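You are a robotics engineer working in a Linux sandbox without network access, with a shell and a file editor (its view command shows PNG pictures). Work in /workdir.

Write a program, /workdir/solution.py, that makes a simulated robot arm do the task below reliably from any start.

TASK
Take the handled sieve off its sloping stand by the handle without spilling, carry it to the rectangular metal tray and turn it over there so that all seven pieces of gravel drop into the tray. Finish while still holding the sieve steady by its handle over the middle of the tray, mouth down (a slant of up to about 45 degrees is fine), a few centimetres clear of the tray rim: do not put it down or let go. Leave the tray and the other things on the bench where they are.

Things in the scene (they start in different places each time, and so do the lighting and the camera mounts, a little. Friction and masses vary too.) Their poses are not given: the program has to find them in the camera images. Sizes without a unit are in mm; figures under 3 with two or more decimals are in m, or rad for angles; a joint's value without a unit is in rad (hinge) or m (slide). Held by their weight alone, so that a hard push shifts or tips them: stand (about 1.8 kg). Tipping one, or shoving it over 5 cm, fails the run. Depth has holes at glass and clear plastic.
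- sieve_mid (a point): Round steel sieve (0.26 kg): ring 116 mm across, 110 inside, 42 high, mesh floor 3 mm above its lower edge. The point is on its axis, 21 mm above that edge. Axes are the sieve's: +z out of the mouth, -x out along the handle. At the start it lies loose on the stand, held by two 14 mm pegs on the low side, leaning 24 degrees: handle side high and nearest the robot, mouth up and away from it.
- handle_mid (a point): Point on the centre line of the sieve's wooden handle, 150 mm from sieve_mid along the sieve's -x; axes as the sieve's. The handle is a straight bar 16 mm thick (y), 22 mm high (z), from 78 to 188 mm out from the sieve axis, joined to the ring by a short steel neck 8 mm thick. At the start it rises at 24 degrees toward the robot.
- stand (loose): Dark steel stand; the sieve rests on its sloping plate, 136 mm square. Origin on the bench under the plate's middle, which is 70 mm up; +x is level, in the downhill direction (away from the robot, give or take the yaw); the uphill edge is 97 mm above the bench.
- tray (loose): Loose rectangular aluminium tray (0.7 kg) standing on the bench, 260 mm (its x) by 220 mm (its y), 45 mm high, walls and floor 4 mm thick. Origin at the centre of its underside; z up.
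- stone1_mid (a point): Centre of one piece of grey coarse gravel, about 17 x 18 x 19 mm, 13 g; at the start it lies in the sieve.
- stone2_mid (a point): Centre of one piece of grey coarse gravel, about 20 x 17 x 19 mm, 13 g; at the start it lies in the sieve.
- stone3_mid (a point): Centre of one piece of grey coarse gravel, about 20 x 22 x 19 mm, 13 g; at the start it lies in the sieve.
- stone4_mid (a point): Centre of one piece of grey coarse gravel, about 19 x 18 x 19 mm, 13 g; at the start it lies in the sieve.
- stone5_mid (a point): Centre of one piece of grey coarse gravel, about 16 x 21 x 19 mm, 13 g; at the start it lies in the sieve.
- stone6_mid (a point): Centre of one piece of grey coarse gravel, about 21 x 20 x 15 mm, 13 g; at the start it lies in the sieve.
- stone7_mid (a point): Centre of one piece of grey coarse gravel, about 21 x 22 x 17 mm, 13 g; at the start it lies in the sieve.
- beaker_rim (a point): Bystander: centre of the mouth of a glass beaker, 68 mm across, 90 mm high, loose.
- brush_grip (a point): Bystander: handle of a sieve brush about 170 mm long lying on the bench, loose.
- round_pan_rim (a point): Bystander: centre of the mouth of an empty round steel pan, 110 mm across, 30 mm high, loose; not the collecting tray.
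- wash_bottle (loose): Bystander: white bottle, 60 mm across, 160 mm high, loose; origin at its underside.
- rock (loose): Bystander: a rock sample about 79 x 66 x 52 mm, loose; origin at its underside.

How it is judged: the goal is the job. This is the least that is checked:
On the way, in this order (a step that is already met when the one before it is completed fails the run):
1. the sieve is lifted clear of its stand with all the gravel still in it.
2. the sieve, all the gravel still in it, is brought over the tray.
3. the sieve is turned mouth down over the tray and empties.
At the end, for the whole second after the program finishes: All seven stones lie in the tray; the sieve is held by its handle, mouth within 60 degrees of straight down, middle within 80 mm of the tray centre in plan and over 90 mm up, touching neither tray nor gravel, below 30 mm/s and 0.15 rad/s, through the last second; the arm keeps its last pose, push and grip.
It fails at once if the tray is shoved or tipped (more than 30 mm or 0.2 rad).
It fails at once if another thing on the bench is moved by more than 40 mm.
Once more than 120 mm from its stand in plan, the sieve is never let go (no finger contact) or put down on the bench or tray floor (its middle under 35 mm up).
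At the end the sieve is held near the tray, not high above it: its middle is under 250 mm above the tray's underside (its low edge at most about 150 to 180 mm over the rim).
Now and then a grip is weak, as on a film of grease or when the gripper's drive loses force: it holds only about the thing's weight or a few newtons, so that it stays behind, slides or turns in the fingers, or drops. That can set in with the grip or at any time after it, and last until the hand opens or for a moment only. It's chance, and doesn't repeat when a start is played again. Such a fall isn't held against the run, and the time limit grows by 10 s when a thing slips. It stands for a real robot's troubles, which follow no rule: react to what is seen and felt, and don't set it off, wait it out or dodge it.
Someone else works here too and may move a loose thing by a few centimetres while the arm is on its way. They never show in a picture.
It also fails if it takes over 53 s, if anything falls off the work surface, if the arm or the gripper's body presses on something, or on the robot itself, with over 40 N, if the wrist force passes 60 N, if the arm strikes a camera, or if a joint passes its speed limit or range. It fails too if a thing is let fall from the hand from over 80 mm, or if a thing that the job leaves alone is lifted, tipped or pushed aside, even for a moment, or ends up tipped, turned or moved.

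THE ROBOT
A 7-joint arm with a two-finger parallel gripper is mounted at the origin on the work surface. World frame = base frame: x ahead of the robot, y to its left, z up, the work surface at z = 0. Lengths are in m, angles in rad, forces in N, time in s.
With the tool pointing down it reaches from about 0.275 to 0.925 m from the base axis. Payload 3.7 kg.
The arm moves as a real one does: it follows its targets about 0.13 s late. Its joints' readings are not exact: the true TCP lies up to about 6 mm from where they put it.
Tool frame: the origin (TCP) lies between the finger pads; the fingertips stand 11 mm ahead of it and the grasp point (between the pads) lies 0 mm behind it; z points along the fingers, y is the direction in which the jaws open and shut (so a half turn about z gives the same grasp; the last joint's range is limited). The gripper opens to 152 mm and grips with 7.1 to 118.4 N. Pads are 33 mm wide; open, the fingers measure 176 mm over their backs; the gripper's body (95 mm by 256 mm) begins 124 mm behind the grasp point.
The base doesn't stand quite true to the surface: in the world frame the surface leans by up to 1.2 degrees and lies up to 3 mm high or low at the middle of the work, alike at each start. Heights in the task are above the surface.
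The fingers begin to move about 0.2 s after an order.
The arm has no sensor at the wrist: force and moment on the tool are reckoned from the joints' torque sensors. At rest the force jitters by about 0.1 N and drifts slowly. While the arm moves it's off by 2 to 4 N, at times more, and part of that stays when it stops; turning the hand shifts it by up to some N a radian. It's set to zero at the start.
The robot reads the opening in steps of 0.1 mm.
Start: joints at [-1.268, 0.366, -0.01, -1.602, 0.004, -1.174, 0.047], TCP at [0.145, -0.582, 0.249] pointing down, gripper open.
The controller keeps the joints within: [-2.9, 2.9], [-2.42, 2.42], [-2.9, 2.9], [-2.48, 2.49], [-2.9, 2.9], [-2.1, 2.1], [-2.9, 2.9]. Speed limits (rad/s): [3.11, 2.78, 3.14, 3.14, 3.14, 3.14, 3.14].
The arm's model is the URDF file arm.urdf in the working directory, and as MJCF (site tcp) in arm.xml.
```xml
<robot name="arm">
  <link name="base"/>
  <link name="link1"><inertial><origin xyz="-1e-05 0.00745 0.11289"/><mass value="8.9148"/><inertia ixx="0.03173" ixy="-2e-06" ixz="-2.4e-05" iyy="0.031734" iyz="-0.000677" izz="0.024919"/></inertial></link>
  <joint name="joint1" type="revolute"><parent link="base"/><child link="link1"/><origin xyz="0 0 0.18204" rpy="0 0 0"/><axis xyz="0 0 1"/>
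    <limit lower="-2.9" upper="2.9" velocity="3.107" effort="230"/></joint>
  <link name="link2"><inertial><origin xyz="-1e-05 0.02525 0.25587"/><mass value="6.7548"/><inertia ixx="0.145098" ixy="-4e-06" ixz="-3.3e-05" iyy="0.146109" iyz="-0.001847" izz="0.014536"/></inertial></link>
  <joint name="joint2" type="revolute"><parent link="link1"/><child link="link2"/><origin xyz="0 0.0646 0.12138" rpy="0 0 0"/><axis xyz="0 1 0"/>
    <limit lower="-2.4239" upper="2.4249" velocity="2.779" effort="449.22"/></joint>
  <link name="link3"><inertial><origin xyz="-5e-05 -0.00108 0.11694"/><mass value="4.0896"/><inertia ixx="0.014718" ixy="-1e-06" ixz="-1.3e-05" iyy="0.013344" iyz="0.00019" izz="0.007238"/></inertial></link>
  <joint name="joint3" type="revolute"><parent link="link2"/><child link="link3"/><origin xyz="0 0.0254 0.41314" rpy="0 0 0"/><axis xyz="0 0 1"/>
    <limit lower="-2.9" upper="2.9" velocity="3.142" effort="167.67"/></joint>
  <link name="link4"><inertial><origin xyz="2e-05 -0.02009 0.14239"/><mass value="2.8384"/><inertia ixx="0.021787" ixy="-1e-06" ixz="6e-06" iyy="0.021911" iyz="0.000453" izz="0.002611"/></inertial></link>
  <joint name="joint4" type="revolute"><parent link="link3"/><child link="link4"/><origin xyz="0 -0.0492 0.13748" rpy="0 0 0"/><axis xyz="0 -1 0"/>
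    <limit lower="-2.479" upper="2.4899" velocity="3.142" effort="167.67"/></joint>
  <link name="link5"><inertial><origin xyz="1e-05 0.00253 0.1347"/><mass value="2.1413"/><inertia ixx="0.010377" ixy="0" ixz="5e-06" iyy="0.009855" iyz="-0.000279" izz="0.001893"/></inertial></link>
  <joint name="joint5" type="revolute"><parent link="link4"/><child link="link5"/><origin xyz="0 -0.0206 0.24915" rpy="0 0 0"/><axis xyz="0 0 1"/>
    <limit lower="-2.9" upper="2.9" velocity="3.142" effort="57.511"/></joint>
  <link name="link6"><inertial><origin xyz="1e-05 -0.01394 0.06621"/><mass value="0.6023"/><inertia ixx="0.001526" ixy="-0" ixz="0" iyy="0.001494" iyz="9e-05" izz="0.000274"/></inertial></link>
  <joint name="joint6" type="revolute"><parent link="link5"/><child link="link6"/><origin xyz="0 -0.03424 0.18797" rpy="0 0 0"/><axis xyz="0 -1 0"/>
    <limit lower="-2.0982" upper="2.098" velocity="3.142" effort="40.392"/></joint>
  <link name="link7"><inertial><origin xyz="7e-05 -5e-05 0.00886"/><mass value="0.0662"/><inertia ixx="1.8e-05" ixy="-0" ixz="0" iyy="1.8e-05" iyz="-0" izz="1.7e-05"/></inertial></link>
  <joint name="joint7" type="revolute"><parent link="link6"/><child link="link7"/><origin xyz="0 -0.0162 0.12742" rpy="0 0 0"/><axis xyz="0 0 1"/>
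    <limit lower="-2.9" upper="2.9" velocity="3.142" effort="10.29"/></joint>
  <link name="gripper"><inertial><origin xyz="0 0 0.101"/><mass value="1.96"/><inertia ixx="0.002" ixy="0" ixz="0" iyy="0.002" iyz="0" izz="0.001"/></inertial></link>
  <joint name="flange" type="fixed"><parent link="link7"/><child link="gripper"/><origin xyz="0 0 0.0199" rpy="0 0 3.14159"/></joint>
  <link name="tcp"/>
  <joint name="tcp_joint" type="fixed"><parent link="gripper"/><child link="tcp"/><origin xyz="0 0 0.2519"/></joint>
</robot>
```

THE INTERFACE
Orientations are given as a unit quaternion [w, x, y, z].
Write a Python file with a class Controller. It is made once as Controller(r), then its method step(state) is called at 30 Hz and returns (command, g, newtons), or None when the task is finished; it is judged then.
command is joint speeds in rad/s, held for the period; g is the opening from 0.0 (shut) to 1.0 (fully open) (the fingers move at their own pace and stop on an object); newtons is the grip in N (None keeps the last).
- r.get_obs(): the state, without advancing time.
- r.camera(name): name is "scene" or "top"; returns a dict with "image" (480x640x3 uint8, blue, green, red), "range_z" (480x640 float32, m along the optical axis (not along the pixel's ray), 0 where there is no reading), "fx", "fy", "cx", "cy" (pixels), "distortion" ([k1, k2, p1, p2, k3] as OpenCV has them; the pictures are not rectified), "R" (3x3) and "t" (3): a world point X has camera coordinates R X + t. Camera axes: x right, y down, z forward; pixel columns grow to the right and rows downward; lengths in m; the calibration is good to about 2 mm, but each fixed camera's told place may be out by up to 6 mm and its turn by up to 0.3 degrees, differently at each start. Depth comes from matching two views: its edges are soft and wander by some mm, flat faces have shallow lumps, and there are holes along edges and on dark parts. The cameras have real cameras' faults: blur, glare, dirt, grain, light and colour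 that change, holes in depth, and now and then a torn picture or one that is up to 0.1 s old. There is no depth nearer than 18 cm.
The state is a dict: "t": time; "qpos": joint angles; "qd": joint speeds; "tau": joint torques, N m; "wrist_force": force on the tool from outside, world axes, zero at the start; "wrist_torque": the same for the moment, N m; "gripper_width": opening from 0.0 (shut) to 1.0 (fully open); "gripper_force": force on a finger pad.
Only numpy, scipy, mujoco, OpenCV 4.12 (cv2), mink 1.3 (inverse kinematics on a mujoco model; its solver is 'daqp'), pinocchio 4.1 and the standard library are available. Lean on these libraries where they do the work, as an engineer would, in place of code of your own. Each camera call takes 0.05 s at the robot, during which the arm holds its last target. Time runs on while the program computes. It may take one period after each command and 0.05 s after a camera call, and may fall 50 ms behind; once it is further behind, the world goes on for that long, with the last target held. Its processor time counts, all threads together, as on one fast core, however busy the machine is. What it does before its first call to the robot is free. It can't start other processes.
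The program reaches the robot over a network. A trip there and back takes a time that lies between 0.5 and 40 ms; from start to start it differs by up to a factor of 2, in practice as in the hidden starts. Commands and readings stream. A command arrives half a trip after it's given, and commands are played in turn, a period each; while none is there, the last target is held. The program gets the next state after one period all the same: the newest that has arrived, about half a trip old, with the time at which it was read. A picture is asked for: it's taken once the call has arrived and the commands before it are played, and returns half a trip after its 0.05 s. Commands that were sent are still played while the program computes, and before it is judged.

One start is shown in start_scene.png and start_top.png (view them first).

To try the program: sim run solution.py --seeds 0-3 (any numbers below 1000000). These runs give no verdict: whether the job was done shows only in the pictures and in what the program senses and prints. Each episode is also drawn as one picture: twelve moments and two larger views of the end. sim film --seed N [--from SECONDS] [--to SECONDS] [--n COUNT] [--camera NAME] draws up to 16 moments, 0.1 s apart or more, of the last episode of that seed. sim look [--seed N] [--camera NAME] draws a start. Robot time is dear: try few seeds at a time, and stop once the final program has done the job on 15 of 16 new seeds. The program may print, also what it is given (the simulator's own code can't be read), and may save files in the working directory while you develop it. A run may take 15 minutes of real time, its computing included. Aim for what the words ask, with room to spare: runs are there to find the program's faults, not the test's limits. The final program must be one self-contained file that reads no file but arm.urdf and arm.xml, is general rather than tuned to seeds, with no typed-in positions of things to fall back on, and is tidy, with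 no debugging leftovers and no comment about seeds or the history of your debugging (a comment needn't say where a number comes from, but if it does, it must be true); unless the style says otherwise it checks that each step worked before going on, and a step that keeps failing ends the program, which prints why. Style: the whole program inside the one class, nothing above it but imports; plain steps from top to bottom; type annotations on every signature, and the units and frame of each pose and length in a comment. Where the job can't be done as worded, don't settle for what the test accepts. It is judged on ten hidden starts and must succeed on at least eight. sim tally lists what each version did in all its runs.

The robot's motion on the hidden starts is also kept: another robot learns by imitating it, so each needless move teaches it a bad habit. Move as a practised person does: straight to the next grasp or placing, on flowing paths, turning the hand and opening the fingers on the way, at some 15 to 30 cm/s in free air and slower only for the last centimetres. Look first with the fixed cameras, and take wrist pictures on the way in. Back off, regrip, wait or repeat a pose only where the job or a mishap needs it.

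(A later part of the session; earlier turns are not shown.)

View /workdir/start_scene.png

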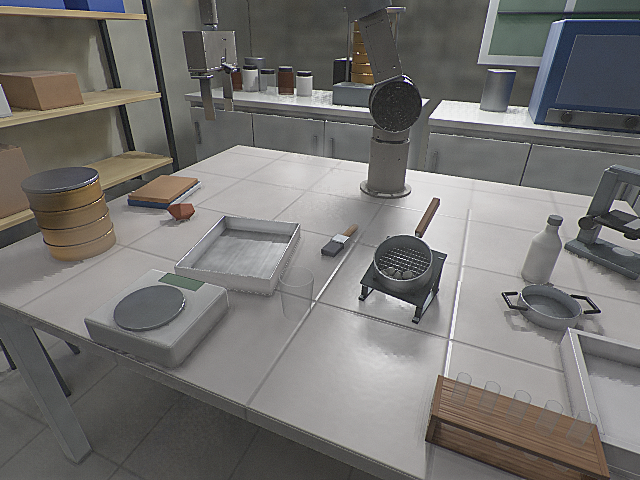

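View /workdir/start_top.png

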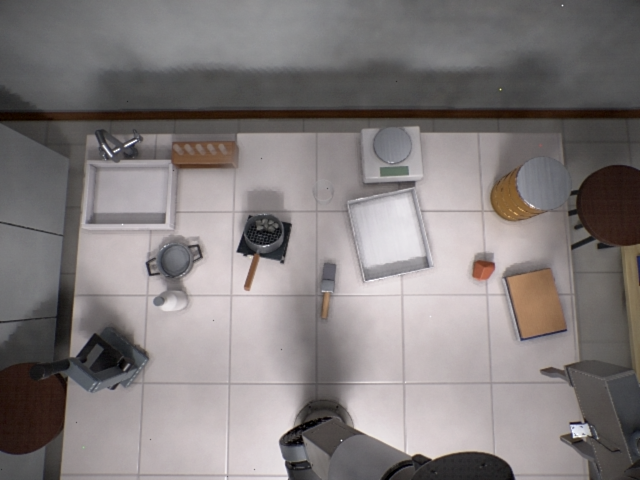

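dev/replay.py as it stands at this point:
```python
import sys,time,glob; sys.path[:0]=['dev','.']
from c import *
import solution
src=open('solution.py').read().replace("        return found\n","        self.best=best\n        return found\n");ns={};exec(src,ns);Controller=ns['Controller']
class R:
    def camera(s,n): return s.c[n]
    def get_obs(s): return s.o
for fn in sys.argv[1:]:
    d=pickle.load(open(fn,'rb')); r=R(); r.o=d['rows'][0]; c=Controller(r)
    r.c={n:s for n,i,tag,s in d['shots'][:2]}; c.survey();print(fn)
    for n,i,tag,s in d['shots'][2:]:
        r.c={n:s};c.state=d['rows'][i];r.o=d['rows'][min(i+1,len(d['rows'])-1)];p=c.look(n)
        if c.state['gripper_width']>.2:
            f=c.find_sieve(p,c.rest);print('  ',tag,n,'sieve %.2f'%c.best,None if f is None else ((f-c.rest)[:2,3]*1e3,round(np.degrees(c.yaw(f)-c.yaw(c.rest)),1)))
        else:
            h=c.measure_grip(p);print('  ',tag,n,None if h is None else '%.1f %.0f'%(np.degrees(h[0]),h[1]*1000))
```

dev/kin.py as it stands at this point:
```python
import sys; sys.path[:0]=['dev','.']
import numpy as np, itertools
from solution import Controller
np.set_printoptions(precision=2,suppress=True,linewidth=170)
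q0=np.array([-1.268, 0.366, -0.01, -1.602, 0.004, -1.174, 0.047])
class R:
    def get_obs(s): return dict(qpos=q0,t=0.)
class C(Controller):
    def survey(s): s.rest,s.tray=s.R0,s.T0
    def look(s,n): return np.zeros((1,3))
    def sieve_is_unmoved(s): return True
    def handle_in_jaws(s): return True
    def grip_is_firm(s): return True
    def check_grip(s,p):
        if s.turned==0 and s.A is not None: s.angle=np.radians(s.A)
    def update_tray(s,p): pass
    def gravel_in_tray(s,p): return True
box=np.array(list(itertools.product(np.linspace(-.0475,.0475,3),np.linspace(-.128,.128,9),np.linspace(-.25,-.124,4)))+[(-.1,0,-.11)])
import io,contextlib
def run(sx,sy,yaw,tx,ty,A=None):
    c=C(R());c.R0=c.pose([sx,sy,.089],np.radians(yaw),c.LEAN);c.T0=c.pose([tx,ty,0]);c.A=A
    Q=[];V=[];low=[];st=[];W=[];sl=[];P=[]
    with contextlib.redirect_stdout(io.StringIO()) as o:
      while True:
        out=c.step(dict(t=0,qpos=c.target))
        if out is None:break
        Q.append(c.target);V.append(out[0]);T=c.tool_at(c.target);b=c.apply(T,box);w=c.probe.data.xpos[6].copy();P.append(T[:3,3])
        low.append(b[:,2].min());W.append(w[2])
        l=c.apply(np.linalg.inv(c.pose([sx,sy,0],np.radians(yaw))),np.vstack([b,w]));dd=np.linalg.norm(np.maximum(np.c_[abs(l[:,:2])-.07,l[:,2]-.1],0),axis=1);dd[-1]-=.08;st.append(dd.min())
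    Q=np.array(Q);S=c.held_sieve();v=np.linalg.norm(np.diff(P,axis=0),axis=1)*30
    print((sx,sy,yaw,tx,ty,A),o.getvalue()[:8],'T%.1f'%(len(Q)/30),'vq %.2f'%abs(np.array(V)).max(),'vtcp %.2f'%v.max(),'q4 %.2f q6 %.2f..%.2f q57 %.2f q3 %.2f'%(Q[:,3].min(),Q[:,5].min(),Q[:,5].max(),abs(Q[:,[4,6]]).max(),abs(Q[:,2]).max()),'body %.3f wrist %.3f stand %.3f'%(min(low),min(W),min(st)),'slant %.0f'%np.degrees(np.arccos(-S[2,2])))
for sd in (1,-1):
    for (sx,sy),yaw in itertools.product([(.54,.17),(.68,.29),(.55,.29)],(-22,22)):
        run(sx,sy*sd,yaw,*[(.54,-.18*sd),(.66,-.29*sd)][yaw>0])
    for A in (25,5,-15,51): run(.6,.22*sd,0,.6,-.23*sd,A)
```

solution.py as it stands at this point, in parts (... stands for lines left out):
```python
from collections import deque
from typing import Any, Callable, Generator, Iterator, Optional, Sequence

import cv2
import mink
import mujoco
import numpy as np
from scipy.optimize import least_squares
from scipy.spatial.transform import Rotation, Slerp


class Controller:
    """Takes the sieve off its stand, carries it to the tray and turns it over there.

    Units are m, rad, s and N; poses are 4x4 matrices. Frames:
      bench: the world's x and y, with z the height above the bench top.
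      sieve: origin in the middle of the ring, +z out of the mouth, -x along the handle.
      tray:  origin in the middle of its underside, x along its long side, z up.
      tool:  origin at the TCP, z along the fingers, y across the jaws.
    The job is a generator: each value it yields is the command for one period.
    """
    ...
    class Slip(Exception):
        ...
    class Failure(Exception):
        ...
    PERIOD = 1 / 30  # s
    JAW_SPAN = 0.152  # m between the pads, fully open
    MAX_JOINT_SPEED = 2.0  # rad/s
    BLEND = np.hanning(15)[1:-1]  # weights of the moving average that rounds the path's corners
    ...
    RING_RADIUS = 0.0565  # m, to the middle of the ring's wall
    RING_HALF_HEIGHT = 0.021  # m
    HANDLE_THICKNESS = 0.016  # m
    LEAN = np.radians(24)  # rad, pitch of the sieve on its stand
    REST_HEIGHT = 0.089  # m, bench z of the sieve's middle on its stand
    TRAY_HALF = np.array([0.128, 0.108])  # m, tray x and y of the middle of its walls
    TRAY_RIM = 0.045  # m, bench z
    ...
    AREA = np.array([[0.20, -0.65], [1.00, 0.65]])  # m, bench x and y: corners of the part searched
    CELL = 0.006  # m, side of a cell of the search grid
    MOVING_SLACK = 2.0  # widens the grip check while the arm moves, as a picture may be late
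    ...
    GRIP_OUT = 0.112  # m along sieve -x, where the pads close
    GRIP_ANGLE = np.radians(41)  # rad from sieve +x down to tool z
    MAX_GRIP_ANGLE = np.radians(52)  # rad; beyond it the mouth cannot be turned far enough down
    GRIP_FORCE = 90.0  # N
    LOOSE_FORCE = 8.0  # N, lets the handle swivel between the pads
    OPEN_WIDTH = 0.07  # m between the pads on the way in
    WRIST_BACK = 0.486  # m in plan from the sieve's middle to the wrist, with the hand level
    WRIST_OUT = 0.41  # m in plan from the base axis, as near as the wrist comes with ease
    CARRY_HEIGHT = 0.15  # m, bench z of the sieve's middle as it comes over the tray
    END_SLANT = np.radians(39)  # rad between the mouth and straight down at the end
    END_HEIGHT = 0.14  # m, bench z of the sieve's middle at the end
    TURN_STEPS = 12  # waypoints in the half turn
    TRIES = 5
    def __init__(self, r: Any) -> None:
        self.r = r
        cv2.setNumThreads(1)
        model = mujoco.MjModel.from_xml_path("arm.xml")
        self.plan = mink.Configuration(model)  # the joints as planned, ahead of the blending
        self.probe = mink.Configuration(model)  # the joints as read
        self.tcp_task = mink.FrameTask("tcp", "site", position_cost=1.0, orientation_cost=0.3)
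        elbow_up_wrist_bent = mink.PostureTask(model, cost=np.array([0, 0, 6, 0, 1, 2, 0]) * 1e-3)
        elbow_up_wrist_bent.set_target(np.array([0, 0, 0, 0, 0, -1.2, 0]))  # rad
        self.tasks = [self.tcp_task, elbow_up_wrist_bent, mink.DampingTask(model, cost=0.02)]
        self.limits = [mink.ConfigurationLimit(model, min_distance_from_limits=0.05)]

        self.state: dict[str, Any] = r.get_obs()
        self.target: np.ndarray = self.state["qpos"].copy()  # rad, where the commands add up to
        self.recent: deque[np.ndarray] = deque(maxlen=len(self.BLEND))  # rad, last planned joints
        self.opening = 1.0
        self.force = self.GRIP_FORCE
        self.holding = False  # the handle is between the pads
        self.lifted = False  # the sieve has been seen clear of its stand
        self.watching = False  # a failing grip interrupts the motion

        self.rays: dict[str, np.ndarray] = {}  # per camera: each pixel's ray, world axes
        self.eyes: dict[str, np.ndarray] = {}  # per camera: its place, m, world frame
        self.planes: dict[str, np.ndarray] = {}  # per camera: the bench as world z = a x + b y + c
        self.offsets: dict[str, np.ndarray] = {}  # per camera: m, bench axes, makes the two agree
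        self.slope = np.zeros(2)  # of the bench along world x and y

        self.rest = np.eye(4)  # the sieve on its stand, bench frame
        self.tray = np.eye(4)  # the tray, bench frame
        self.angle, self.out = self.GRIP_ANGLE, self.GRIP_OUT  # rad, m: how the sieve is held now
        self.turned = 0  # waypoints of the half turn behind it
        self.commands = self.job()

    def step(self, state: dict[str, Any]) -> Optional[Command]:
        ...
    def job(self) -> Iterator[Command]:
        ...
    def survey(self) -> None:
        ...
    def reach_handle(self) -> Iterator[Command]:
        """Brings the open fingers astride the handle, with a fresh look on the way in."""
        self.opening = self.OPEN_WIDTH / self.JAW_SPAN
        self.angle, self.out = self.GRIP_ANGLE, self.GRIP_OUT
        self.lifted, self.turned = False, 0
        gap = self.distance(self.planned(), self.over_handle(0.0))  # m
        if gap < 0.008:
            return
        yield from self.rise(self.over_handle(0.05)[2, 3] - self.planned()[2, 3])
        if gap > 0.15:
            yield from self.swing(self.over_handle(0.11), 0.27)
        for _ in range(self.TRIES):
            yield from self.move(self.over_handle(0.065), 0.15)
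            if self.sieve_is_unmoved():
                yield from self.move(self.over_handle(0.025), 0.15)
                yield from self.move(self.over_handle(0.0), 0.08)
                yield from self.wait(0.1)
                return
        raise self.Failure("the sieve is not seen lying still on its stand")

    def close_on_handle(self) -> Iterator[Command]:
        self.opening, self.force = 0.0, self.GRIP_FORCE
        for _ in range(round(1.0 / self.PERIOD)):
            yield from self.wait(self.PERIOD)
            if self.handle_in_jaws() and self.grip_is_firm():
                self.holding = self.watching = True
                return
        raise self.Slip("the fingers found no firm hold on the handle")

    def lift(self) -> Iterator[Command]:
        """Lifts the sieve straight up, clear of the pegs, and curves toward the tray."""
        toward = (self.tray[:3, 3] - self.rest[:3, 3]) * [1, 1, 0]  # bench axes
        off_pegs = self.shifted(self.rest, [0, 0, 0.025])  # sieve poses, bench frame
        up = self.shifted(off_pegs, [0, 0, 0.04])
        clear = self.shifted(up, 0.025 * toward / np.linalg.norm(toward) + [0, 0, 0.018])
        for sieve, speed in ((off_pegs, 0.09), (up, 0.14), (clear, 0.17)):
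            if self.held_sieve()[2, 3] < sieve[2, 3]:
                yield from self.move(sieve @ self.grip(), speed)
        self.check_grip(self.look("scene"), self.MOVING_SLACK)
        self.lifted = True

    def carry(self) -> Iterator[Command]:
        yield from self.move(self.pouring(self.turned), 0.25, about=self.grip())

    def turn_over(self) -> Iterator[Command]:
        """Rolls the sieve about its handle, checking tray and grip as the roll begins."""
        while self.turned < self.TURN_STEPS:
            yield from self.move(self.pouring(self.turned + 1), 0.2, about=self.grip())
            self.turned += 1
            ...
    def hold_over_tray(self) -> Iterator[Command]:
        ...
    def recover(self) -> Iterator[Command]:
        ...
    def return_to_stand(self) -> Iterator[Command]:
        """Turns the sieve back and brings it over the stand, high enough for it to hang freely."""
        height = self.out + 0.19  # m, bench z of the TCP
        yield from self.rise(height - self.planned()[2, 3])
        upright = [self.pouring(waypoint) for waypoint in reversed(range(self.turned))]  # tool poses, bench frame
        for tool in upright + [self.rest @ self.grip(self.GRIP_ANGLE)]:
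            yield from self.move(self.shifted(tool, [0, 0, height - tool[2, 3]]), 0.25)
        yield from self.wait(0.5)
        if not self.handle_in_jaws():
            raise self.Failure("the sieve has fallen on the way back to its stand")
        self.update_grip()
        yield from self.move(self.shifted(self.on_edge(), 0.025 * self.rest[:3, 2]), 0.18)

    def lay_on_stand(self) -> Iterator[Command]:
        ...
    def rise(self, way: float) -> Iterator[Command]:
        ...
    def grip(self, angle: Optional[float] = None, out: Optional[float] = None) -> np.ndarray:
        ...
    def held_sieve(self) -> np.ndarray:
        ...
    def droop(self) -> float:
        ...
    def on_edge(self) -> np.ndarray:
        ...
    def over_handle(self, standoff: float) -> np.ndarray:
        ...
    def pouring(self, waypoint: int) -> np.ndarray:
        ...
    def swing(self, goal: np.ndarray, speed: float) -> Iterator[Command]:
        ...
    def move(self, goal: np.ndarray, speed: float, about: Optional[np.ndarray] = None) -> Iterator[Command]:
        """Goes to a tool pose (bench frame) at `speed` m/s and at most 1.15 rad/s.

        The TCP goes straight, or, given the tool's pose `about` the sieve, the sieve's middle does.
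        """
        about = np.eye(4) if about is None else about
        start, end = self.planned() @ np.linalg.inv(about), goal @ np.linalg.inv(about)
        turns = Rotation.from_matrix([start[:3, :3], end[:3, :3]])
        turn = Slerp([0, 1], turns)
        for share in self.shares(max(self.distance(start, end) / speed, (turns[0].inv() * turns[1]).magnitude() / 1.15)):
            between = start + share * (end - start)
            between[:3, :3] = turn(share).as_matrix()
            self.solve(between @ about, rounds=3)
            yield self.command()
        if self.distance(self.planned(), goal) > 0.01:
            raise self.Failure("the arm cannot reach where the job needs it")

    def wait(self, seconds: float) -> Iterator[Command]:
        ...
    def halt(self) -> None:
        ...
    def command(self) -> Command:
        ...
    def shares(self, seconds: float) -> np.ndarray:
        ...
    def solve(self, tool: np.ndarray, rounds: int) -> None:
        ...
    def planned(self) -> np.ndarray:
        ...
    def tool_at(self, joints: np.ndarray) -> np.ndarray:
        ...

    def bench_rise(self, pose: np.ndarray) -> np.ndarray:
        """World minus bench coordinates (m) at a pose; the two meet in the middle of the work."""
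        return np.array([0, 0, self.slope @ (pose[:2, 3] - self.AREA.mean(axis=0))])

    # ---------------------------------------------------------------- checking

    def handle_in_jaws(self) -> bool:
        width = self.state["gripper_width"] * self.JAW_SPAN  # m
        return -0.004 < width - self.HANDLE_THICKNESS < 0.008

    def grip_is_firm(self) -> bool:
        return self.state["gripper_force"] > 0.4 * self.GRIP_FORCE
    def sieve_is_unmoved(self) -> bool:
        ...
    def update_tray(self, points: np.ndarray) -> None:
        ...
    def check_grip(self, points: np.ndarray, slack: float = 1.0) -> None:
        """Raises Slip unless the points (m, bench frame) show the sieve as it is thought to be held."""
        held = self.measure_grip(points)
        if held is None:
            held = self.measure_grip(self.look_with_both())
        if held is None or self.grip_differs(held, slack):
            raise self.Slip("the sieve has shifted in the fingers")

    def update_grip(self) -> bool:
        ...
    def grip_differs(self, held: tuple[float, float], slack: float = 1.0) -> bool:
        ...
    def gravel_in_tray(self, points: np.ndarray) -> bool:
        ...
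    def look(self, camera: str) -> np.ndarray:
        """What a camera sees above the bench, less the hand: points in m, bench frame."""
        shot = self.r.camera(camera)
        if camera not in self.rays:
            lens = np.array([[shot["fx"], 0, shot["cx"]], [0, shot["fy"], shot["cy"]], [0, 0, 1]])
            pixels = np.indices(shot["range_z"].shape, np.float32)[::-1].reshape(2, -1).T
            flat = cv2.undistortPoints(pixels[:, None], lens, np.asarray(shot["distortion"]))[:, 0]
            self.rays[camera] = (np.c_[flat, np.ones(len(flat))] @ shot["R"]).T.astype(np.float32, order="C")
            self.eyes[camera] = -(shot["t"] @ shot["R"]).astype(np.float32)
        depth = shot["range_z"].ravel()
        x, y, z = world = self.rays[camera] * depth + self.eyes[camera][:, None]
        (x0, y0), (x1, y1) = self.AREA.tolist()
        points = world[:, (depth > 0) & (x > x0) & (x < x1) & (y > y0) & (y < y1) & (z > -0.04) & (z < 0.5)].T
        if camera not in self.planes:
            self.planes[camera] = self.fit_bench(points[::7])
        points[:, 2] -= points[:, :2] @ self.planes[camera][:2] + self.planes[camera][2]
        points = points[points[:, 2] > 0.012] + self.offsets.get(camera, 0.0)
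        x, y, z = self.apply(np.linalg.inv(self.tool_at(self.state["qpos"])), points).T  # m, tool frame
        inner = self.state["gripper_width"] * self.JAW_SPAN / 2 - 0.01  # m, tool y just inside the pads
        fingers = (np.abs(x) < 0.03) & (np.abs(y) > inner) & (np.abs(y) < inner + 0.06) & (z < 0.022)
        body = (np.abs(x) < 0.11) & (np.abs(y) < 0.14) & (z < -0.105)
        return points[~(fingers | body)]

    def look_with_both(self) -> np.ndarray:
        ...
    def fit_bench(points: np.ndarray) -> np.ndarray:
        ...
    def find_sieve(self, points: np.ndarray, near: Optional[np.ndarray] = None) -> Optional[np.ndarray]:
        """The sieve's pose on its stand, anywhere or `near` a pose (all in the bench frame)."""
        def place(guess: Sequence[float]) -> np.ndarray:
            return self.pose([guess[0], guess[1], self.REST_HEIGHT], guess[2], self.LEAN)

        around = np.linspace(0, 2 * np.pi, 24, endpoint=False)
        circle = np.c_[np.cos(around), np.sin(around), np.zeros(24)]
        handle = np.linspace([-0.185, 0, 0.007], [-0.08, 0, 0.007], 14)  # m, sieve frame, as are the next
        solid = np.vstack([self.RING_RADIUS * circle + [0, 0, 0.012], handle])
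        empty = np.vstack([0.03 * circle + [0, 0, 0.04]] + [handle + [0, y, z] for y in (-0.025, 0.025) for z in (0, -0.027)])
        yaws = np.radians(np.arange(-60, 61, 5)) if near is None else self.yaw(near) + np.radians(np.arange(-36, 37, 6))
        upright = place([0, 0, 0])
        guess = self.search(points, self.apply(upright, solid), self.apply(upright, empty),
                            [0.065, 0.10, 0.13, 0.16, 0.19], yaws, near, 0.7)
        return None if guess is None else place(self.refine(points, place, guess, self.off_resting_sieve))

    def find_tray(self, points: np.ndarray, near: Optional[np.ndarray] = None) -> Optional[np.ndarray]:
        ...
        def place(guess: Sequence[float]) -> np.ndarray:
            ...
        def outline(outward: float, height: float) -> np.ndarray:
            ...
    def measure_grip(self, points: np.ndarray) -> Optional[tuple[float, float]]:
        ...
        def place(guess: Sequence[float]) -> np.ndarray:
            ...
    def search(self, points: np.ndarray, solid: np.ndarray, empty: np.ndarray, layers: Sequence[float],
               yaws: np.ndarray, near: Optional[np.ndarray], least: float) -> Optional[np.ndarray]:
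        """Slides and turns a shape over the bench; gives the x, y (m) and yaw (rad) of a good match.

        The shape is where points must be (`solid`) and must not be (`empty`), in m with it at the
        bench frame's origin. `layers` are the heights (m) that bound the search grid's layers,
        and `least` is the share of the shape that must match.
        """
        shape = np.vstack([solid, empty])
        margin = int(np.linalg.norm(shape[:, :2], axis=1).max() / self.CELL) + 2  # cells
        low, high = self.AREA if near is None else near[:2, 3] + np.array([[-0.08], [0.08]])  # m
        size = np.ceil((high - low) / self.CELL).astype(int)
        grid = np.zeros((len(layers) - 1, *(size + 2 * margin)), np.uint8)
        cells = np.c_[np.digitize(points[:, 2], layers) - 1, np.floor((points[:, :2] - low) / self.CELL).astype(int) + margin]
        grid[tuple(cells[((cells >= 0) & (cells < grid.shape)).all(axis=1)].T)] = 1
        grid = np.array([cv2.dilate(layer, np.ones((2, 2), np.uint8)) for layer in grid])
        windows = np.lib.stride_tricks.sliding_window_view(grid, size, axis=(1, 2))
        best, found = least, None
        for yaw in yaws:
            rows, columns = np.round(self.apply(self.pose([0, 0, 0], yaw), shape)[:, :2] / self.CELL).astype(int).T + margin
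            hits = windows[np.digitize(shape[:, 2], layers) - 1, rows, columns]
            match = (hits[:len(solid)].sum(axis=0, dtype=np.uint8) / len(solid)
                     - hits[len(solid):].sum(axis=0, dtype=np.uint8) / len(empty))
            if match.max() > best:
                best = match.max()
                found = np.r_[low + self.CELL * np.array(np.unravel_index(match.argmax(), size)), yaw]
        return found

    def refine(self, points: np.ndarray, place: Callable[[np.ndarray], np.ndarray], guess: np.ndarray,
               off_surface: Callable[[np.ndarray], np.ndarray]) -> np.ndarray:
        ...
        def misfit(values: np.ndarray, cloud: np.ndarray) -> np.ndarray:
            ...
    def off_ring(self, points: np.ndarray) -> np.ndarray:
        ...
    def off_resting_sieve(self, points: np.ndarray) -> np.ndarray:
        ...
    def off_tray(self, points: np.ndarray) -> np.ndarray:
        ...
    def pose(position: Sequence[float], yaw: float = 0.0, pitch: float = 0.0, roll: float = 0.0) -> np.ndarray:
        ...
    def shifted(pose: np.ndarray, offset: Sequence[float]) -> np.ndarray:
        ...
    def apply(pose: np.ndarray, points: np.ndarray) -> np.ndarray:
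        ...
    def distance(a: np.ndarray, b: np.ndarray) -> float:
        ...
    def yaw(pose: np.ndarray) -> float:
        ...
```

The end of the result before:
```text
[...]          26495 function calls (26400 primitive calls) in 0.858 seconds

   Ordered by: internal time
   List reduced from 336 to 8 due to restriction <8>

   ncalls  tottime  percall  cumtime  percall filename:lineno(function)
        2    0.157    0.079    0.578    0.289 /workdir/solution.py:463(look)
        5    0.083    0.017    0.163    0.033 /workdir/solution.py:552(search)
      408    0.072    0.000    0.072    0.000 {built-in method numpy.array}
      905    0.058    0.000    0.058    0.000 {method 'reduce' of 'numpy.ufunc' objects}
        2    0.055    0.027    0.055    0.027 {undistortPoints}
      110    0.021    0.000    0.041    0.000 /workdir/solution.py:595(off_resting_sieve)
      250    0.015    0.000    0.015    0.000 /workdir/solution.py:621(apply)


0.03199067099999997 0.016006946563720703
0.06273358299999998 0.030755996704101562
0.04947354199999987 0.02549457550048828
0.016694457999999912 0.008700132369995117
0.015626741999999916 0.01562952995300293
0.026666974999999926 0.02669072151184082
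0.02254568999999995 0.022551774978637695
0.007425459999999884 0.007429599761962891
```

```bash
cd /workdir; python3 - <<'E'
s=open('solution.py').read()
def rep(a,b):
    global s
    assert s.count(a)==1,(s.count(a),a)
    s=s.replace(a,b)
rep('''np.asarray(shot["distortion"]))[:, 0]
            self.rays[camera] = (np.c_[flat, np.ones(len(flat))] @ shot["R"]).T.astype(np.float32, order="C")
''','''np.asarray(shot["distortion"]))
            self.rays[camera] = shot["R"].T.astype(np.float32) @ cv2.convertPointsToHomogeneous(flat)[:, 0].T
''')
rep("Callable, Generator, Iterator","Callable, Iterator")
rep('''        """Lifts the sieve straight up''','''        """Lifts the sieve straight up''')
rep('''    def close_on_handle(self) -> Iterator[Command]:
''','''    def close_on_handle(self) -> Iterator[Command]:
        """Closes the fingers until they press firmly on something as thick as the handle."""
''')
rep('''    def carry(self) -> Iterator[Command]:
''','''    def carry(self) -> Iterator[Command]:
        """Brings the sieve over the tray, turning the handle aside on the way."""
''')
rep("    TRIES = 5\n","    TRIES = 5  # before a step that keeps failing ends the program\n")
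rep("self.opening = 1.0\n        self.force = self.GRIP_FORCE\n","self.opening = 1.0  # as ordered, 0..1\n        self.force = self.GRIP_FORCE  # N, as ordered\n")
rep('''        if not self.handle_in_jaws():
            raise self.Failure("the sieve has fallen on''','''        if not self.handle_in_jaws():
            raise self.Failure("the sieve has fallen on''')
rep("            yield from self.move(self.over_handle(0.065), 0.15)","            yield from self.move(self.over_handle(0.065), 0.15)")
rep("        for sieve, speed in ((off_pegs, 0.09), (up, 0.14), (clear, 0.17)):","        for sieve, speed in ((off_pegs, 0.09), (up, 0.14), (clear, 0.17)):  # m/s")
rep("    Units are m, rad, s and N; poses are 4x4 matrices. Frames:","    Units are m, rad, s and N throughout, speeds m/s; poses are 4x4 matrices. Frames:")
open('solution.py','w').write(s)
E
sed -n 20,330p solution.py; awk 'length>120{print FILENAME": "FNR" "length}' solution.py; wc -l solution.py; python3 dev/replay.py data/run_4255866731.pkl | head -4; sed -i 's/\[(.54,.17),(.68,.29),(.55,.29)\],(-22,22)/[(.52,.16),(.53,.22),(.70,.31)],(-25,25)/; s/(.54,-.18\*sd),(.66,-.29\*sd)/(.52,-.16*sd),(.69,-.31*sd)/; s/for A in (25,5,-15,51)/for A in ()/' dev/kin.py; python3 dev/kin.py
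```

```text
    The job is a generator: each value it yields is the command for one period.
    """

    Command = tuple[np.ndarray, float, float]  # joint speeds (rad/s), opening (0..1), grip (N)

    class Slip(Exception):
        """The hand does not hold the sieve as it should."""

    class Failure(Exception):
        """The job cannot go on."""

    # The robot.
    PERIOD = 1 / 30  # s
    JAW_SPAN = 0.152  # m between the pads, fully open
    MAX_JOINT_SPEED = 2.0  # rad/s
    BLEND = np.hanning(15)[1:-1]  # weights of the moving average that rounds the path's corners

    # The things.
    RING_RADIUS = 0.0565  # m, to the middle of the ring's wall
    RING_HALF_HEIGHT = 0.021  # m
    HANDLE_THICKNESS = 0.016  # m
    LEAN = np.radians(24)  # rad, pitch of the sieve on its stand
    REST_HEIGHT = 0.089  # m, bench z of the sieve's middle on its stand
    TRAY_HALF = np.array([0.128, 0.108])  # m, tray x and y of the middle of its walls
    TRAY_RIM = 0.045  # m, bench z

    # Looking.
    AREA = np.array([[0.20, -0.65], [1.00, 0.65]])  # m, bench x and y: corners of the part searched
    CELL = 0.006  # m, side of a cell of the search grid
    MOVING_SLACK = 2.0  # widens the grip check while the arm moves, as a picture may be late

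    # Handling. The fingers slant along the handle so that the hand ends level, not pointing up.
    GRIP_OUT = 0.112  # m along sieve -x, where the pads close
    GRIP_ANGLE = np.radians(41)  # rad from sieve +x down to tool z
    MAX_GRIP_ANGLE = np.radians(52)  # rad; beyond it the mouth cannot be turned far enough down
    GRIP_FORCE = 90.0  # N
    LOOSE_FORCE = 8.0  # N, lets the handle swivel between the pads
    OPEN_WIDTH = 0.07  # m between the pads on the way in
    WRIST_BACK = 0.486  # m in plan from the sieve's middle to the wrist, with the hand level
    WRIST_OUT = 0.41  # m in plan from the base axis, as near as the wrist comes with ease
    CARRY_HEIGHT = 0.15  # m, bench z of the sieve's middle as it comes over the tray
    END_SLANT = np.radians(39)  # rad between the mouth and straight down at the end
    END_HEIGHT = 0.14  # m, bench z of the sieve's middle at the end
    TURN_STEPS = 12  # waypoints in the half turn
    TRIES = 5  # before a step that keeps failing ends the program

    def __init__(self, r: Any) -> None:
        self.r = r
        cv2.setNumThreads(1)
        model = mujoco.MjModel.from_xml_path("arm.xml")
        self.plan = mink.Configuration(model)  # the joints as planned, ahead of the blending
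        self.probe = mink.Configuration(model)  # the joints as read
        self.tcp_task = mink.FrameTask("tcp", "site", position_cost=1.0, orientation_cost=0.3)
        elbow_up_wrist_bent = mink.PostureTask(model, cost=np.array([0, 0, 6, 0, 1, 2, 0]) * 1e-3)
        elbow_up_wrist_bent.set_target(np.array([0, 0, 0, 0, 0, -1.2, 0]))  # rad
        self.tasks = [self.tcp_task, elbow_up_wrist_bent, mink.DampingTask(model, cost=0.02)]
        self.limits = [mink.ConfigurationLimit(model, min_distance_from_limits=0.05)]

        self.state: dict[str, Any] = r.get_obs()
        self.target: np.ndarray = self.state["qpos"].copy()  # rad, where the commands add up to
        self.recent: deque[np.ndarray] = deque(maxlen=len(self.BLEND))  # rad, last planned joints
        self.opening = 1.0  # as ordered, 0..1
        self.force = self.GRIP_FORCE  # N, as ordered
        self.holding = False  # the handle is between the pads
        self.lifted = False  # the sieve has been seen clear of its stand
        self.watching = False  # a failing grip interrupts the motion

        self.rays: dict[str, np.ndarray] = {}  # per camera: each pixel's ray, world axes
        self.eyes: dict[str, np.ndarray] = {}  # per camera: its place, m, world frame
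        self.planes: dict[str, np.ndarray] = {}  # per camera: the bench as world z = a x + b y + c
        self.offsets: dict[str, np.ndarray] = {}  # per camera: m, bench axes, makes the two agree
        self.slope = np.zeros(2)  # of the bench along world x and y

        self.rest = np.eye(4)  # the sieve on its stand, bench frame
        self.tray = np.eye(4)  # the tray, bench frame
        self.angle, self.out = self.GRIP_ANGLE, self.GRIP_OUT  # rad, m: how the sieve is held now
        self.turned = 0  # waypoints of the half turn behind it
        self.commands = self.job()

    def step(self, state: dict[str, Any]) -> Optional[Command]:
        self.state = state
        try:
            return next(self.commands, None)
        except self.Failure as failure:
            print(f"Stopped: {failure}")
            return None

    # ---------------------------------------------------------------- the job

    def job(self) -> Iterator[Command]:
        self.halt()
        self.survey()
        for _ in range(self.TRIES):
            try:
                if not self.holding:
                    yield from self.reach_handle()
                    yield from self.close_on_handle()
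                if not self.lifted:
                    yield from self.lift()
                yield from self.carry()
                yield from self.turn_over()
                yield from self.hold_over_tray()
                return
            except self.Slip as slip:
                print(f"At {self.state['t']:.1f} s: {slip}")
                yield from self.recover()
        raise self.Failure(f"the grip failed {self.TRIES} times")

    def survey(self) -> None:
        """Finds the sieve and the tray, and makes the two cameras agree on them."""
        for _ in range(self.TRIES):
            self.planes.clear()
            top, scene = self.look("top"), self.look("scene")
            rough = self.find_sieve(np.vstack([top, scene]))
            if rough is None:
                continue
            by_top, by_scene = self.find_sieve(top, rough), self.find_sieve(scene, rough)
            if by_top is None or by_scene is None:
                continue
            half = (by_scene[:3, 3] - by_top[:3, 3]) / 2  # m, bench axes
            both = np.vstack([top + half, scene - half])
            rest, tray = self.find_sieve(both, rough), self.find_tray(both)
            if rest is not None and tray is not None and np.linalg.norm(half) < 0.015:
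                self.rest, self.tray = rest, tray
                self.offsets = {"top": half, "scene": -half}
                self.slope = (self.planes["top"][:2] + self.planes["scene"][:2]) / 2
                return
        raise self.Failure("the sieve on its stand and the tray were not both found")

    def reach_handle(self) -> Iterator[Command]:
        """Brings the open fingers astride the handle, with a fresh look on the way in."""
        self.opening = self.OPEN_WIDTH / self.JAW_SPAN
        self.angle, self.out = self.GRIP_ANGLE, self.GRIP_OUT
        self.lifted, self.turned = False, 0
        gap = self.distance(self.planned(), self.over_handle(0.0))  # m
        if gap < 0.008:
            return
        yield from self.rise(self.over_handle(0.05)[2, 3] - self.planned()[2, 3])
        if gap > 0.15:
            yield from self.swing(self.over_handle(0.11), 0.27)
        for _ in range(self.TRIES):
            yield from self.move(self.over_handle(0.065), 0.15)
            if self.sieve_is_unmoved():
                yield from self.move(self.over_handle(0.025), 0.15)
                yield from self.move(self.over_handle(0.0), 0.08)
                yield from self.wait(0.1)
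                return
        raise self.Failure("the sieve is not seen lying still on its stand")

    def close_on_handle(self) -> Iterator[Command]:
        """Closes the fingers until they press firmly on something as thick as the handle."""
        self.opening, self.force = 0.0, self.GRIP_FORCE
        for _ in range(round(1.0 / self.PERIOD)):
            yield from self.wait(self.PERIOD)
            if self.handle_in_jaws() and self.grip_is_firm():
                self.holding = self.watching = True
                return
        raise self.Slip("the fingers found no firm hold on the handle")

    def lift(self) -> Iterator[Command]:
        """Lifts the sieve straight up, clear of the pegs, and curves toward the tray."""
        toward = (self.tray[:3, 3] - self.rest[:3, 3]) * [1, 1, 0]  # bench axes
        off_pegs = self.shifted(self.rest, [0, 0, 0.025])  # sieve poses, bench frame
        up = self.shifted(off_pegs, [0, 0, 0.04])
        clear = self.shifted(up, 0.025 * toward / np.linalg.norm(toward) + [0, 0, 0.018])
        for sieve, speed in ((off_pegs, 0.09), (up, 0.14), (clear, 0.17)):  # m/s
            if self.held_sieve()[2, 3] < sieve[2, 3]:
                yield from self.move(sieve @ self.grip(), speed)
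        self.check_grip(self.look("scene"), self.MOVING_SLACK)
        self.lifted = True

    def carry(self) -> Iterator[Command]:
        """Brings the sieve over the tray, turning the handle aside on the way."""
        yield from self.move(self.pouring(self.turned), 0.25, about=self.grip())

    def turn_over(self) -> Iterator[Command]:
        """Rolls the sieve about its handle, checking tray and grip as the roll begins."""
        while self.turned < self.TURN_STEPS:
            yield from self.move(self.pouring(self.turned + 1), 0.2, about=self.grip())
            self.turned += 1
            if self.turned == 1:
                points = self.look("scene")
                self.check_grip(points, self.MOVING_SLACK)
                self.update_tray(points)

    def hold_over_tray(self) -> Iterator[Command]:
        """Comes to rest and checks the end pose and the gravel."""
        for _ in range(self.TRIES):
            yield from self.wait(0.6)
            scene = self.look("scene")
            points = np.vstack([scene, self.look("top")])
            self.check_grip(points)
            self.update_tray(points)
            goal = self.pouring(self.TURN_STEPS)  # tool pose, bench frame
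            if self.distance(goal, self.planned()) < 0.015:
                break
            yield from self.move(goal, 0.12, about=self.grip())
        else:
            raise self.Failure("the sieve does not come to rest over the middle of the tray")
        if not self.gravel_in_tray(scene):
            raise self.Failure("the sieve is turned over, but no gravel is seen in the tray")
        print("Done: the sieve is held mouth down over the gravel in the tray.")

    # ---------------------------------------------------------------- mishaps

    def recover(self) -> Iterator[Command]:
        """Goes on with the sieve as it now lies in the hand, or makes ready to grip it anew."""
        self.watching = False
        self.halt()
        yield from self.wait(0.15)
        if self.holding and self.handle_in_jaws():
            was_firm, shifted = self.grip_is_firm(), self.update_grip()
            yield from self.wait(self.PERIOD)
            if self.grip_is_firm() and not was_firm:  # it was still swinging in the pictures
                shifted = self.update_grip() or shifted
            usable = self.angle < self.MAX_GRIP_ANGLE if self.lifted else not shifted
            if usable and self.grip_is_firm():
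                self.watching = True
                if self.lifted and shifted and self.turned == 0:
                    yield from self.rise(self.CARRY_HEIGHT - self.held_sieve()[2, 3])
                return
            if self.lifted:
                yield from self.return_to_stand()
            if self.distance(self.held_sieve(), self.rest) > 0.008:
                yield from self.lay_on_stand()
            if self.turned == 0 and self.droop() > np.radians(60):
                raise self.Failure("the sieve swung down in a weak grip and spilled on the way to the tray")
        self.holding = False
        self.opening = self.OPEN_WIDTH / self.JAW_SPAN
        yield from self.wait(0.4)
        seen = self.find_sieve(self.look_with_both(), self.rest)
        if seen is None:
            raise self.Failure("the sieve has fallen and does not lie on its stand")
        self.rest = seen

    def return_to_stand(self) -> Iterator[Command]:
        """Turns the sieve back and brings it over the stand, high enough for it to hang freely."""
        height = self.out + 0.19  # m, bench z of the TCP
        yield from self.rise(height - self.planned()[2, 3])
        upright = [self.pouring(waypoint) for waypoint in reversed(range(self.turned))]  # tool poses, bench frame
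        for tool in upright + [self.rest @ self.grip(self.GRIP_ANGLE)]:
            yield from self.move(self.shifted(tool, [0, 0, height - tool[2, 3]]), 0.25)
        yield from self.wait(0.5)
        if not self.handle_in_jaws():
            raise self.Failure("the sieve has fallen on the way back to its stand")
        self.update_grip()
        yield from self.move(self.shifted(self.on_edge(), 0.025 * self.rest[:3, 2]), 0.18)

    def lay_on_stand(self) -> Iterator[Command]:
        """Stands the sieve on its low edge, then lets it swivel down flat between loosened pads."""
        yield from self.move(self.on_edge(), 0.08)
        yield from self.wait(0.15)
        self.force = self.LOOSE_FORCE
        yield from self.move(self.rest @ self.grip(self.angle + self.droop()), 0.08)
        yield from self.wait(0.15)

    def rise(self, way: float) -> Iterator[Command]:
        """Goes straight up by `way` m, if that is more than nothing."""
        if way > 0:
            yield from self.move(self.shifted(self.planned(), [0, 0, way]), 0.18)

    # ---------------------------------------------------------------- where the tool goes

    def grip(self, angle: Optional[float] = None, out: Optional[float] = None) -> np.ndarray:
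        """Tool pose in the sieve frame for a grip angle (rad) and place (m); by default as held."""
        angle, out = self.angle if angle is None else angle, self.out if out is None else out
        return self.pose([-out, 0, -0.002], 0, angle + np.pi / 2) @ self.pose([0, 0, 0], np.pi)

    def held_sieve(self) -> np.ndarray:
        """The planned pose of the held sieve, bench frame."""
        return self.planned() @ np.linalg.inv(self.grip())

    def droop(self) -> float:
        """The angle (rad) by which the upright sieve has sunk in the fingers."""
        return max(0.0, self.GRIP_ANGLE - self.angle)

    def on_edge(self) -> np.ndarray:
        """Tool pose in the bench frame with the held sieve's low edge on the plate, short of the pegs."""
        edge = np.array([self.RING_RADIUS, 0, -self.RING_HALF_HEIGHT])  # m, sieve frame
        spot = edge + [-0.004 - 0.014 * np.sin(self.droop()), 0, 0.002]  # m, frame of the resting sieve
        return self.rest @ self.pose(spot, 0, self.droop()) @ self.pose(-edge) @ self.grip()

    def over_handle(self, standoff: float) -> np.ndarray:
        """Tool pose in the bench frame, `standoff` m above and behind the grasp."""
        grasp = self.rest @ self.grip()
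        return self.shifted(grasp, standoff * ([0, 0, 1] - grasp[:3, 2]) / 2)

    def pouring(self, waypoint: int) -> np.ndarray:
        """Tool pose in the bench frame at a waypoint of the half turn over the tray.

        The handle points aside, toward the stand's side, to leave the wrist room, and is kept
        steep so that the gripper's body passes high. The mouth rolls away from the robot.
        While the gravel runs out the sieve is low and drawn back, so that it lands mid-tray.
        """
        share = waypoint / self.TURN_STEPS
        side = np.sign(np.cross(self.rest[:3, 3], self.tray[:3, 3])[2])  # +1: tray left of the stand
        far = np.linalg.norm(self.tray[:2, 3])  # m from the base axis
        aside = np.arccos(min(0.9, (far ** 2 + self.WRIST_BACK ** 2 - self.WRIST_OUT ** 2) / (2 * far * self.WRIST_BACK)))
        yaw = np.arctan2(self.tray[1, 3], self.tray[0, 3]) + side * aside
        pitch = np.interp(share, [0, 0.6, 1], [self.LEAN + self.droop() / 2, np.radians(43), self.END_SLANT])
        back = np.interp(share, [0, 0.4, 0.75, 1], [0, 0.025, 0.025, 0])  # m
        height = np.interp(share, [0, 0.5, 0.8, 1], [self.CARRY_HEIGHT, 0.127, 0.127, self.END_HEIGHT])  # m
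        middle = self.apply(self.pose(self.tray[:3, 3], yaw), np.array([0.6 * back, side * back, height]))
        # A hand that pointed up much would bring the wrist down to the bench.
        tool = self.pose(middle, yaw, pitch, side * np.pi * share) @ self.grip(min(self.angle, np.radians(45)))
        return self.shifted(tool, middle - (tool @ np.linalg.inv(self.grip()))[:3, 3])

    # ---------------------------------------------------------------- moving

    def swing(self, goal: np.ndarray, speed: float) -> Iterator[Command]:
        """Sweeps the joints evenly to a tool pose (bench frame) at about `speed` m/s."""
solution.py: 317 122
solution.py: 347 121
solution.py: 510 126
solution.py: 567 126
solution.py: 573 124
633 solution.py
data/run_4255866731.pkl
   reach_handle scene sieve 1.00 (array([0.0852, 0.2385]), np.float64(-0.2))
   recover top 21.1 113
   recover scene 20.5 111
Traceback (most recent call last):
  File "/workdir/dev/kin.py", line 34, in <module>
    run(sx,sy*sd,yaw,*[(.52,-.16*sd),(.69,-.31*sd)][yaw>0])
    ~~~^^^^^^^^^^^^^^^^^^^^^^^^^^^^^^^^^^^^^^^^^^^^^^^^^^^^
  File "/workdir/dev/kin.py", line 25, in run
    out=c.step(dict(t=0,qpos=c.target))
  File "/workdir/solution.py", line 102, in step
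    return next(self.commands, None)
  File "/workdir/solution.py", line 118, in job
    yield from self.lift()
  File "/workdir/solution.py", line 188, in lift
    self.check_grip(self.look("scene"), self.MOVING_SLACK)
    ~~~~~~~~~~~~~~~^^^^^^^^^^^^^^^^^^^^^^^^^^^^^^^^^^^^^^^
TypeError: C.check_grip() takes 2 positional arguments but 3 were given
```

```bash
cd /workdir; python3 - <<'E'
s=open('solution.py').read()
def rep(a,b):
    global s
    assert s.count(a)==1,(s.count(a),a)
    s=s.replace(a,b)
rep('''        width = self.state["gripper_width"] * self.JAW_SPAN  # m
        return -0.004 < width - self.HANDLE_THICKNESS < 0.008
''','''        return self.width() > self.HANDLE_THICKNESS - 0.004
''')
rep('''    def handle_in_jaws(''','''    def width(self) -> float:
        """The gap between the pads, m."""
        return self.state["gripper_width"] * self.JAW_SPAN

    def handle_in_jaws(''')
rep("            if self.handle_in_jaws() and self.grip_is_firm():\n                self.holding","            if abs(self.width() - self.HANDLE_THICKNESS) < 0.003 and self.grip_is_firm():\n                self.holding")
rep('''inner = self.state["gripper_width"] * self.JAW_SPAN / 2''','''inner = self.width() / 2''')
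rep('''            if by_top is None or by_scene is None:
                continue
            half = (by_scene[:3, 3] - by_top[:3, 3]) / 2  # m, bench axes
''','''            half = np.zeros(3)  # m, bench axes: half of what the cameras differ by
            if by_top is not None and by_scene is not None:
                half = (by_scene[:3, 3] - by_top[:3, 3]) / 2
''')
rep('''        aside = np.arccos(min(0.9, (far ** 2 + self.WRIST_BACK ** 2 - self.WRIST_OUT ** 2) / (2 * far * self.WRIST_BACK)))
        yaw = np.arctan2(self.tray[1, 3], self.tray[0, 3]) + side * aside
''','''        cosine = (far ** 2 + self.WRIST_BACK ** 2 - self.WRIST_OUT ** 2) / (2 * far * self.WRIST_BACK)
        yaw = np.arctan2(self.tray[1, 3], self.tray[0, 3]) + side * np.arccos(min(0.9, cosine))
''')
rep('''        for share in self.shares(max(self.distance(start, end) / speed, (turns[0].inv() * turns[1]).magnitude() / 1.15)):
''','''        angle = (turns[0].inv() * turns[1]).magnitude()  # rad
        for share in self.shares(max(self.distance(start, end) / speed, angle / 1.15)):
''')
rep('''        empty = np.vstack([0.03 * circle + [0, 0, 0.04]] + [handle + [0, y, z] for y in (-0.025, 0.025) for z in (0, -0.027)])
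''','''        beside = [handle + [0, y, z] for y in (-0.025, 0.025) for z in (0, -0.027)]
        empty = np.vstack([0.03 * circle + [0, 0, 0.04], *beside])
''')
rep('''        cells = np.c_[np.digitize(points[:, 2], layers) - 1, np.floor((points[:, :2] - low) / self.CELL).astype(int) + margin]
''','''        in_plan = np.floor((points[:, :2] - low) / self.CELL).astype(int) + margin
        cells = np.c_[np.digitize(points[:, 2], layers) - 1, in_plan]
''')
rep('''            rows, columns = np.round(self.apply(self.pose([0, 0, 0], yaw), shape)[:, :2] / self.CELL).astype(int).T + margin
''','''            turned = self.apply(self.pose([0, 0, 0], yaw), shape)
            rows, columns = np.round(turned[:, :2] / self.CELL).astype(int).T + margin
''')
rep("# the joints as read","# for working out other tool poses")
rep('''        """Raises Slip unless the points (m, bench frame) show the sieve as it is thought to be held."""''','''        """Raises Slip unless the points (m, bench frame) show the sieve held as assumed."""''')
open('solution.py','w').write(s)
E
sed -i 's/def check_grip(s,p)/def check_grip(s,p,k=1)/; s/    def look/    def width(s): return .016\n    def look/' dev/kin.py; python3 dev/kin.py; md5sum solution.py; sim run solution.py --seeds 100-107 | cut -c1-200
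```

```text
(0.52, 0.16, -25, 0.52, -0.16, None) Done: th T9.7 vq 1.08 vtcp 0.32 q4 -2.39 q6 -1.56..-0.59 q57 1.93 q3 0.05 body 0.114 wrist 0.201 stand 0.035 slant 39
(0.52, 0.16, 25, 0.69, -0.31, None) Done: th T10.0 vq 1.08 vtcp 0.32 q4 -2.43 q6 -1.60..-0.24 q57 2.09 q3 0.12 body 0.115 wrist 0.201 stand 0.031 slant 39
(0.53, 0.22, -25, 0.52, -0.16, None) Done: th T10.2 vq 1.09 vtcp 0.31 q4 -2.39 q6 -1.56..-0.65 q57 1.94 q3 0.05 body 0.114 wrist 0.201 stand 0.050 slant 39
(0.53, 0.22, 25, 0.69, -0.31, None) Done: th T10.5 vq 0.97 vtcp 0.32 q4 -2.43 q6 -1.60..-0.18 q57 2.09 q3 0.12 body 0.115 wrist 0.201 stand 0.039 slant 39
(0.7, 0.31, -25, 0.52, -0.16, None) Done: th T11.3 vq 1.09 vtcp 0.32 q4 -2.39 q6 -1.56..-0.75 q57 1.81 q3 0.05 body 0.114 wrist 0.201 stand 0.135 slant 39
(0.7, 0.31, 25, 0.69, -0.31, None) Done: th T11.4 vq 0.97 vtcp 0.29 q4 -2.37 q6 -1.60..-0.30 q57 2.09 q3 0.12 body 0.115 wrist 0.201 stand 0.137 slant 39
(0.52, -0.16, -25, 0.52, 0.16, None) Done: th T8.7 vq 2.00 vtcp 0.29 q4 -2.43 q6 -1.66..-0.16 q57 1.57 q3 0.62 body 0.114 wrist 0.199 stand 0.034 slant 39
(0.52, -0.16, 25, 0.69, 0.31, None) Done: th T8.9 vq 0.97 vtcp 0.27 q4 -2.19 q6 -1.55..-0.66 q57 1.91 q3 0.06 body 0.114 wrist 0.198 stand 0.023 slant 39
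(0.53, -0.22, -25, 0.52, 0.16, None) Done: th T8.6 vq 2.00 vtcp 0.27 q4 -2.43 q6 -1.66..-0.16 q57 1.57 q3 0.23 body 0.114 wrist 0.199 stand 0.049 slant 39
(0.53, -0.22, 25, 0.69, 0.31, None) Done: th T8.9 vq 0.98 vtcp 0.27 q4 -2.19 q6 -1.55..-0.67 q57 1.91 q3 0.06 body 0.114 wrist 0.198 stand 0.041 slant 39
(0.7, -0.31, -25, 0.52, 0.16, None) Done: th T9.3 vq 1.48 vtcp 0.27 q4 -2.18 q6 -1.66..-0.30 q57 1.58 q3 0.06 body 0.114 wrist 0.199 stand 0.132 slant 39
(0.7, -0.31, 25, 0.69, 0.31, None) Done: th T9.5 vq 0.96 vtcp 0.25 q4 -2.19 q6 -1.55..-0.69 q57 1.91 q3 0.06 body 0.114 wrist 0.198 stand 0.137 slant 39
a3314d28e2359675ff628ad8ebc6c2bc  solution.py
seed 100: ran (13.16 s, 0.4 s of it while the program computed)
  peaks (forces smoothed over 0.04 s; joint_speed as a share of its limit): {'wrist_N': 13.76, 'joint_speed': 0.28}
  printed:
    Done: the sieve is held mouth down over the gravel in the tray.
seed 101: ran (10.93 s, 0.14 s of it while the program computed)
  peaks (forces smoothed over 0.04 s; joint_speed as a share of its limit): {'wrist_N': 5.38, 'joint_speed': 0.29}
  printed:
    Done: the sieve is held mouth down over the gravel in the tray.
seed 102: ran (12.96 s, 0.3 s of it while the program computed)
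  peaks (forces smoothed over 0.04 s; joint_speed as a share of its limit): {'wrist_N': 8.2, 'joint_speed': 0.28}
  printed:
    Done: the sieve is held mouth down over the gravel in the tray.
seed 103: ran (11.32 s, 0.49 s of it while the program computed)
  peaks (forces smoothed over 0.04 s; joint_speed as a share of its limit): {'wrist_N': 6.08, 'joint_speed': 0.27}
  printed:
    Done: the sieve is held mouth down over the gravel in the tray.
seed 104: ran (13.07 s, 0.31 s of it while the program computed)
  peaks (forces smoothed over 0.04 s; joint_speed as a share of its limit): {'wrist_N': 7.13, 'joint_speed': 0.28}
  printed:
    Done: the sieve is held mouth down over the gravel in the tray.
seed 105: ran (13.31 s, 0.25 s of it while the program computed)
  peaks (forces smoothed over 0.04 s; joint_speed as a share of its limit): {'wrist_N': 7.43, 'joint_speed': 0.28}
  printed:
    Done: the sieve is held mouth down over the gravel in the tray.
seed 106: ran (12.53 s, 0.24 s of it while the program computed)
  peaks (forces smoothed over 0.04 s; joint_speed as a share of its limit): {'wrist_N': 11.99, 'joint_speed': 0.28}
  printed:
    At 4.0 s: the grip has gone weak
    Done: the sieve is held mouth down over the gravel in the tray.
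seed 107: ran (15.39 s, 0.23 s of it while the program computed)
  peaks (forces smoothed over 0.04 s; joint_speed as a share of its limit): {'wrist_N': 10.24, 'joint_speed': 0.28}
  printed:
    At 5.5 s: the grip has gone weak
    At 12.9 s: the sieve has shifted in the fingers
    Done: the sieve is held mouth down over the gravel in the tray.
seed 100 drawn, picture: /workdir/pics/film_40_100.png
seed 101 drawn, picture: /workdir/pics/film_40_101.png
seed 102 drawn, picture: /workdir/pics/film_40_102.png
seed 103 drawn, picture: /workdir/pics/film_40_103.png
seed 104 drawn, picture: /workdir/pics/film_40_104.png
seed 105 drawn, picture: /workdir/pics/film_40_105.png
seed 106 drawn, picture: /workdir/pics/film_40_106.png
seed 107 drawn, picture: /workdir/pics/film_40_107.png
8 run
```

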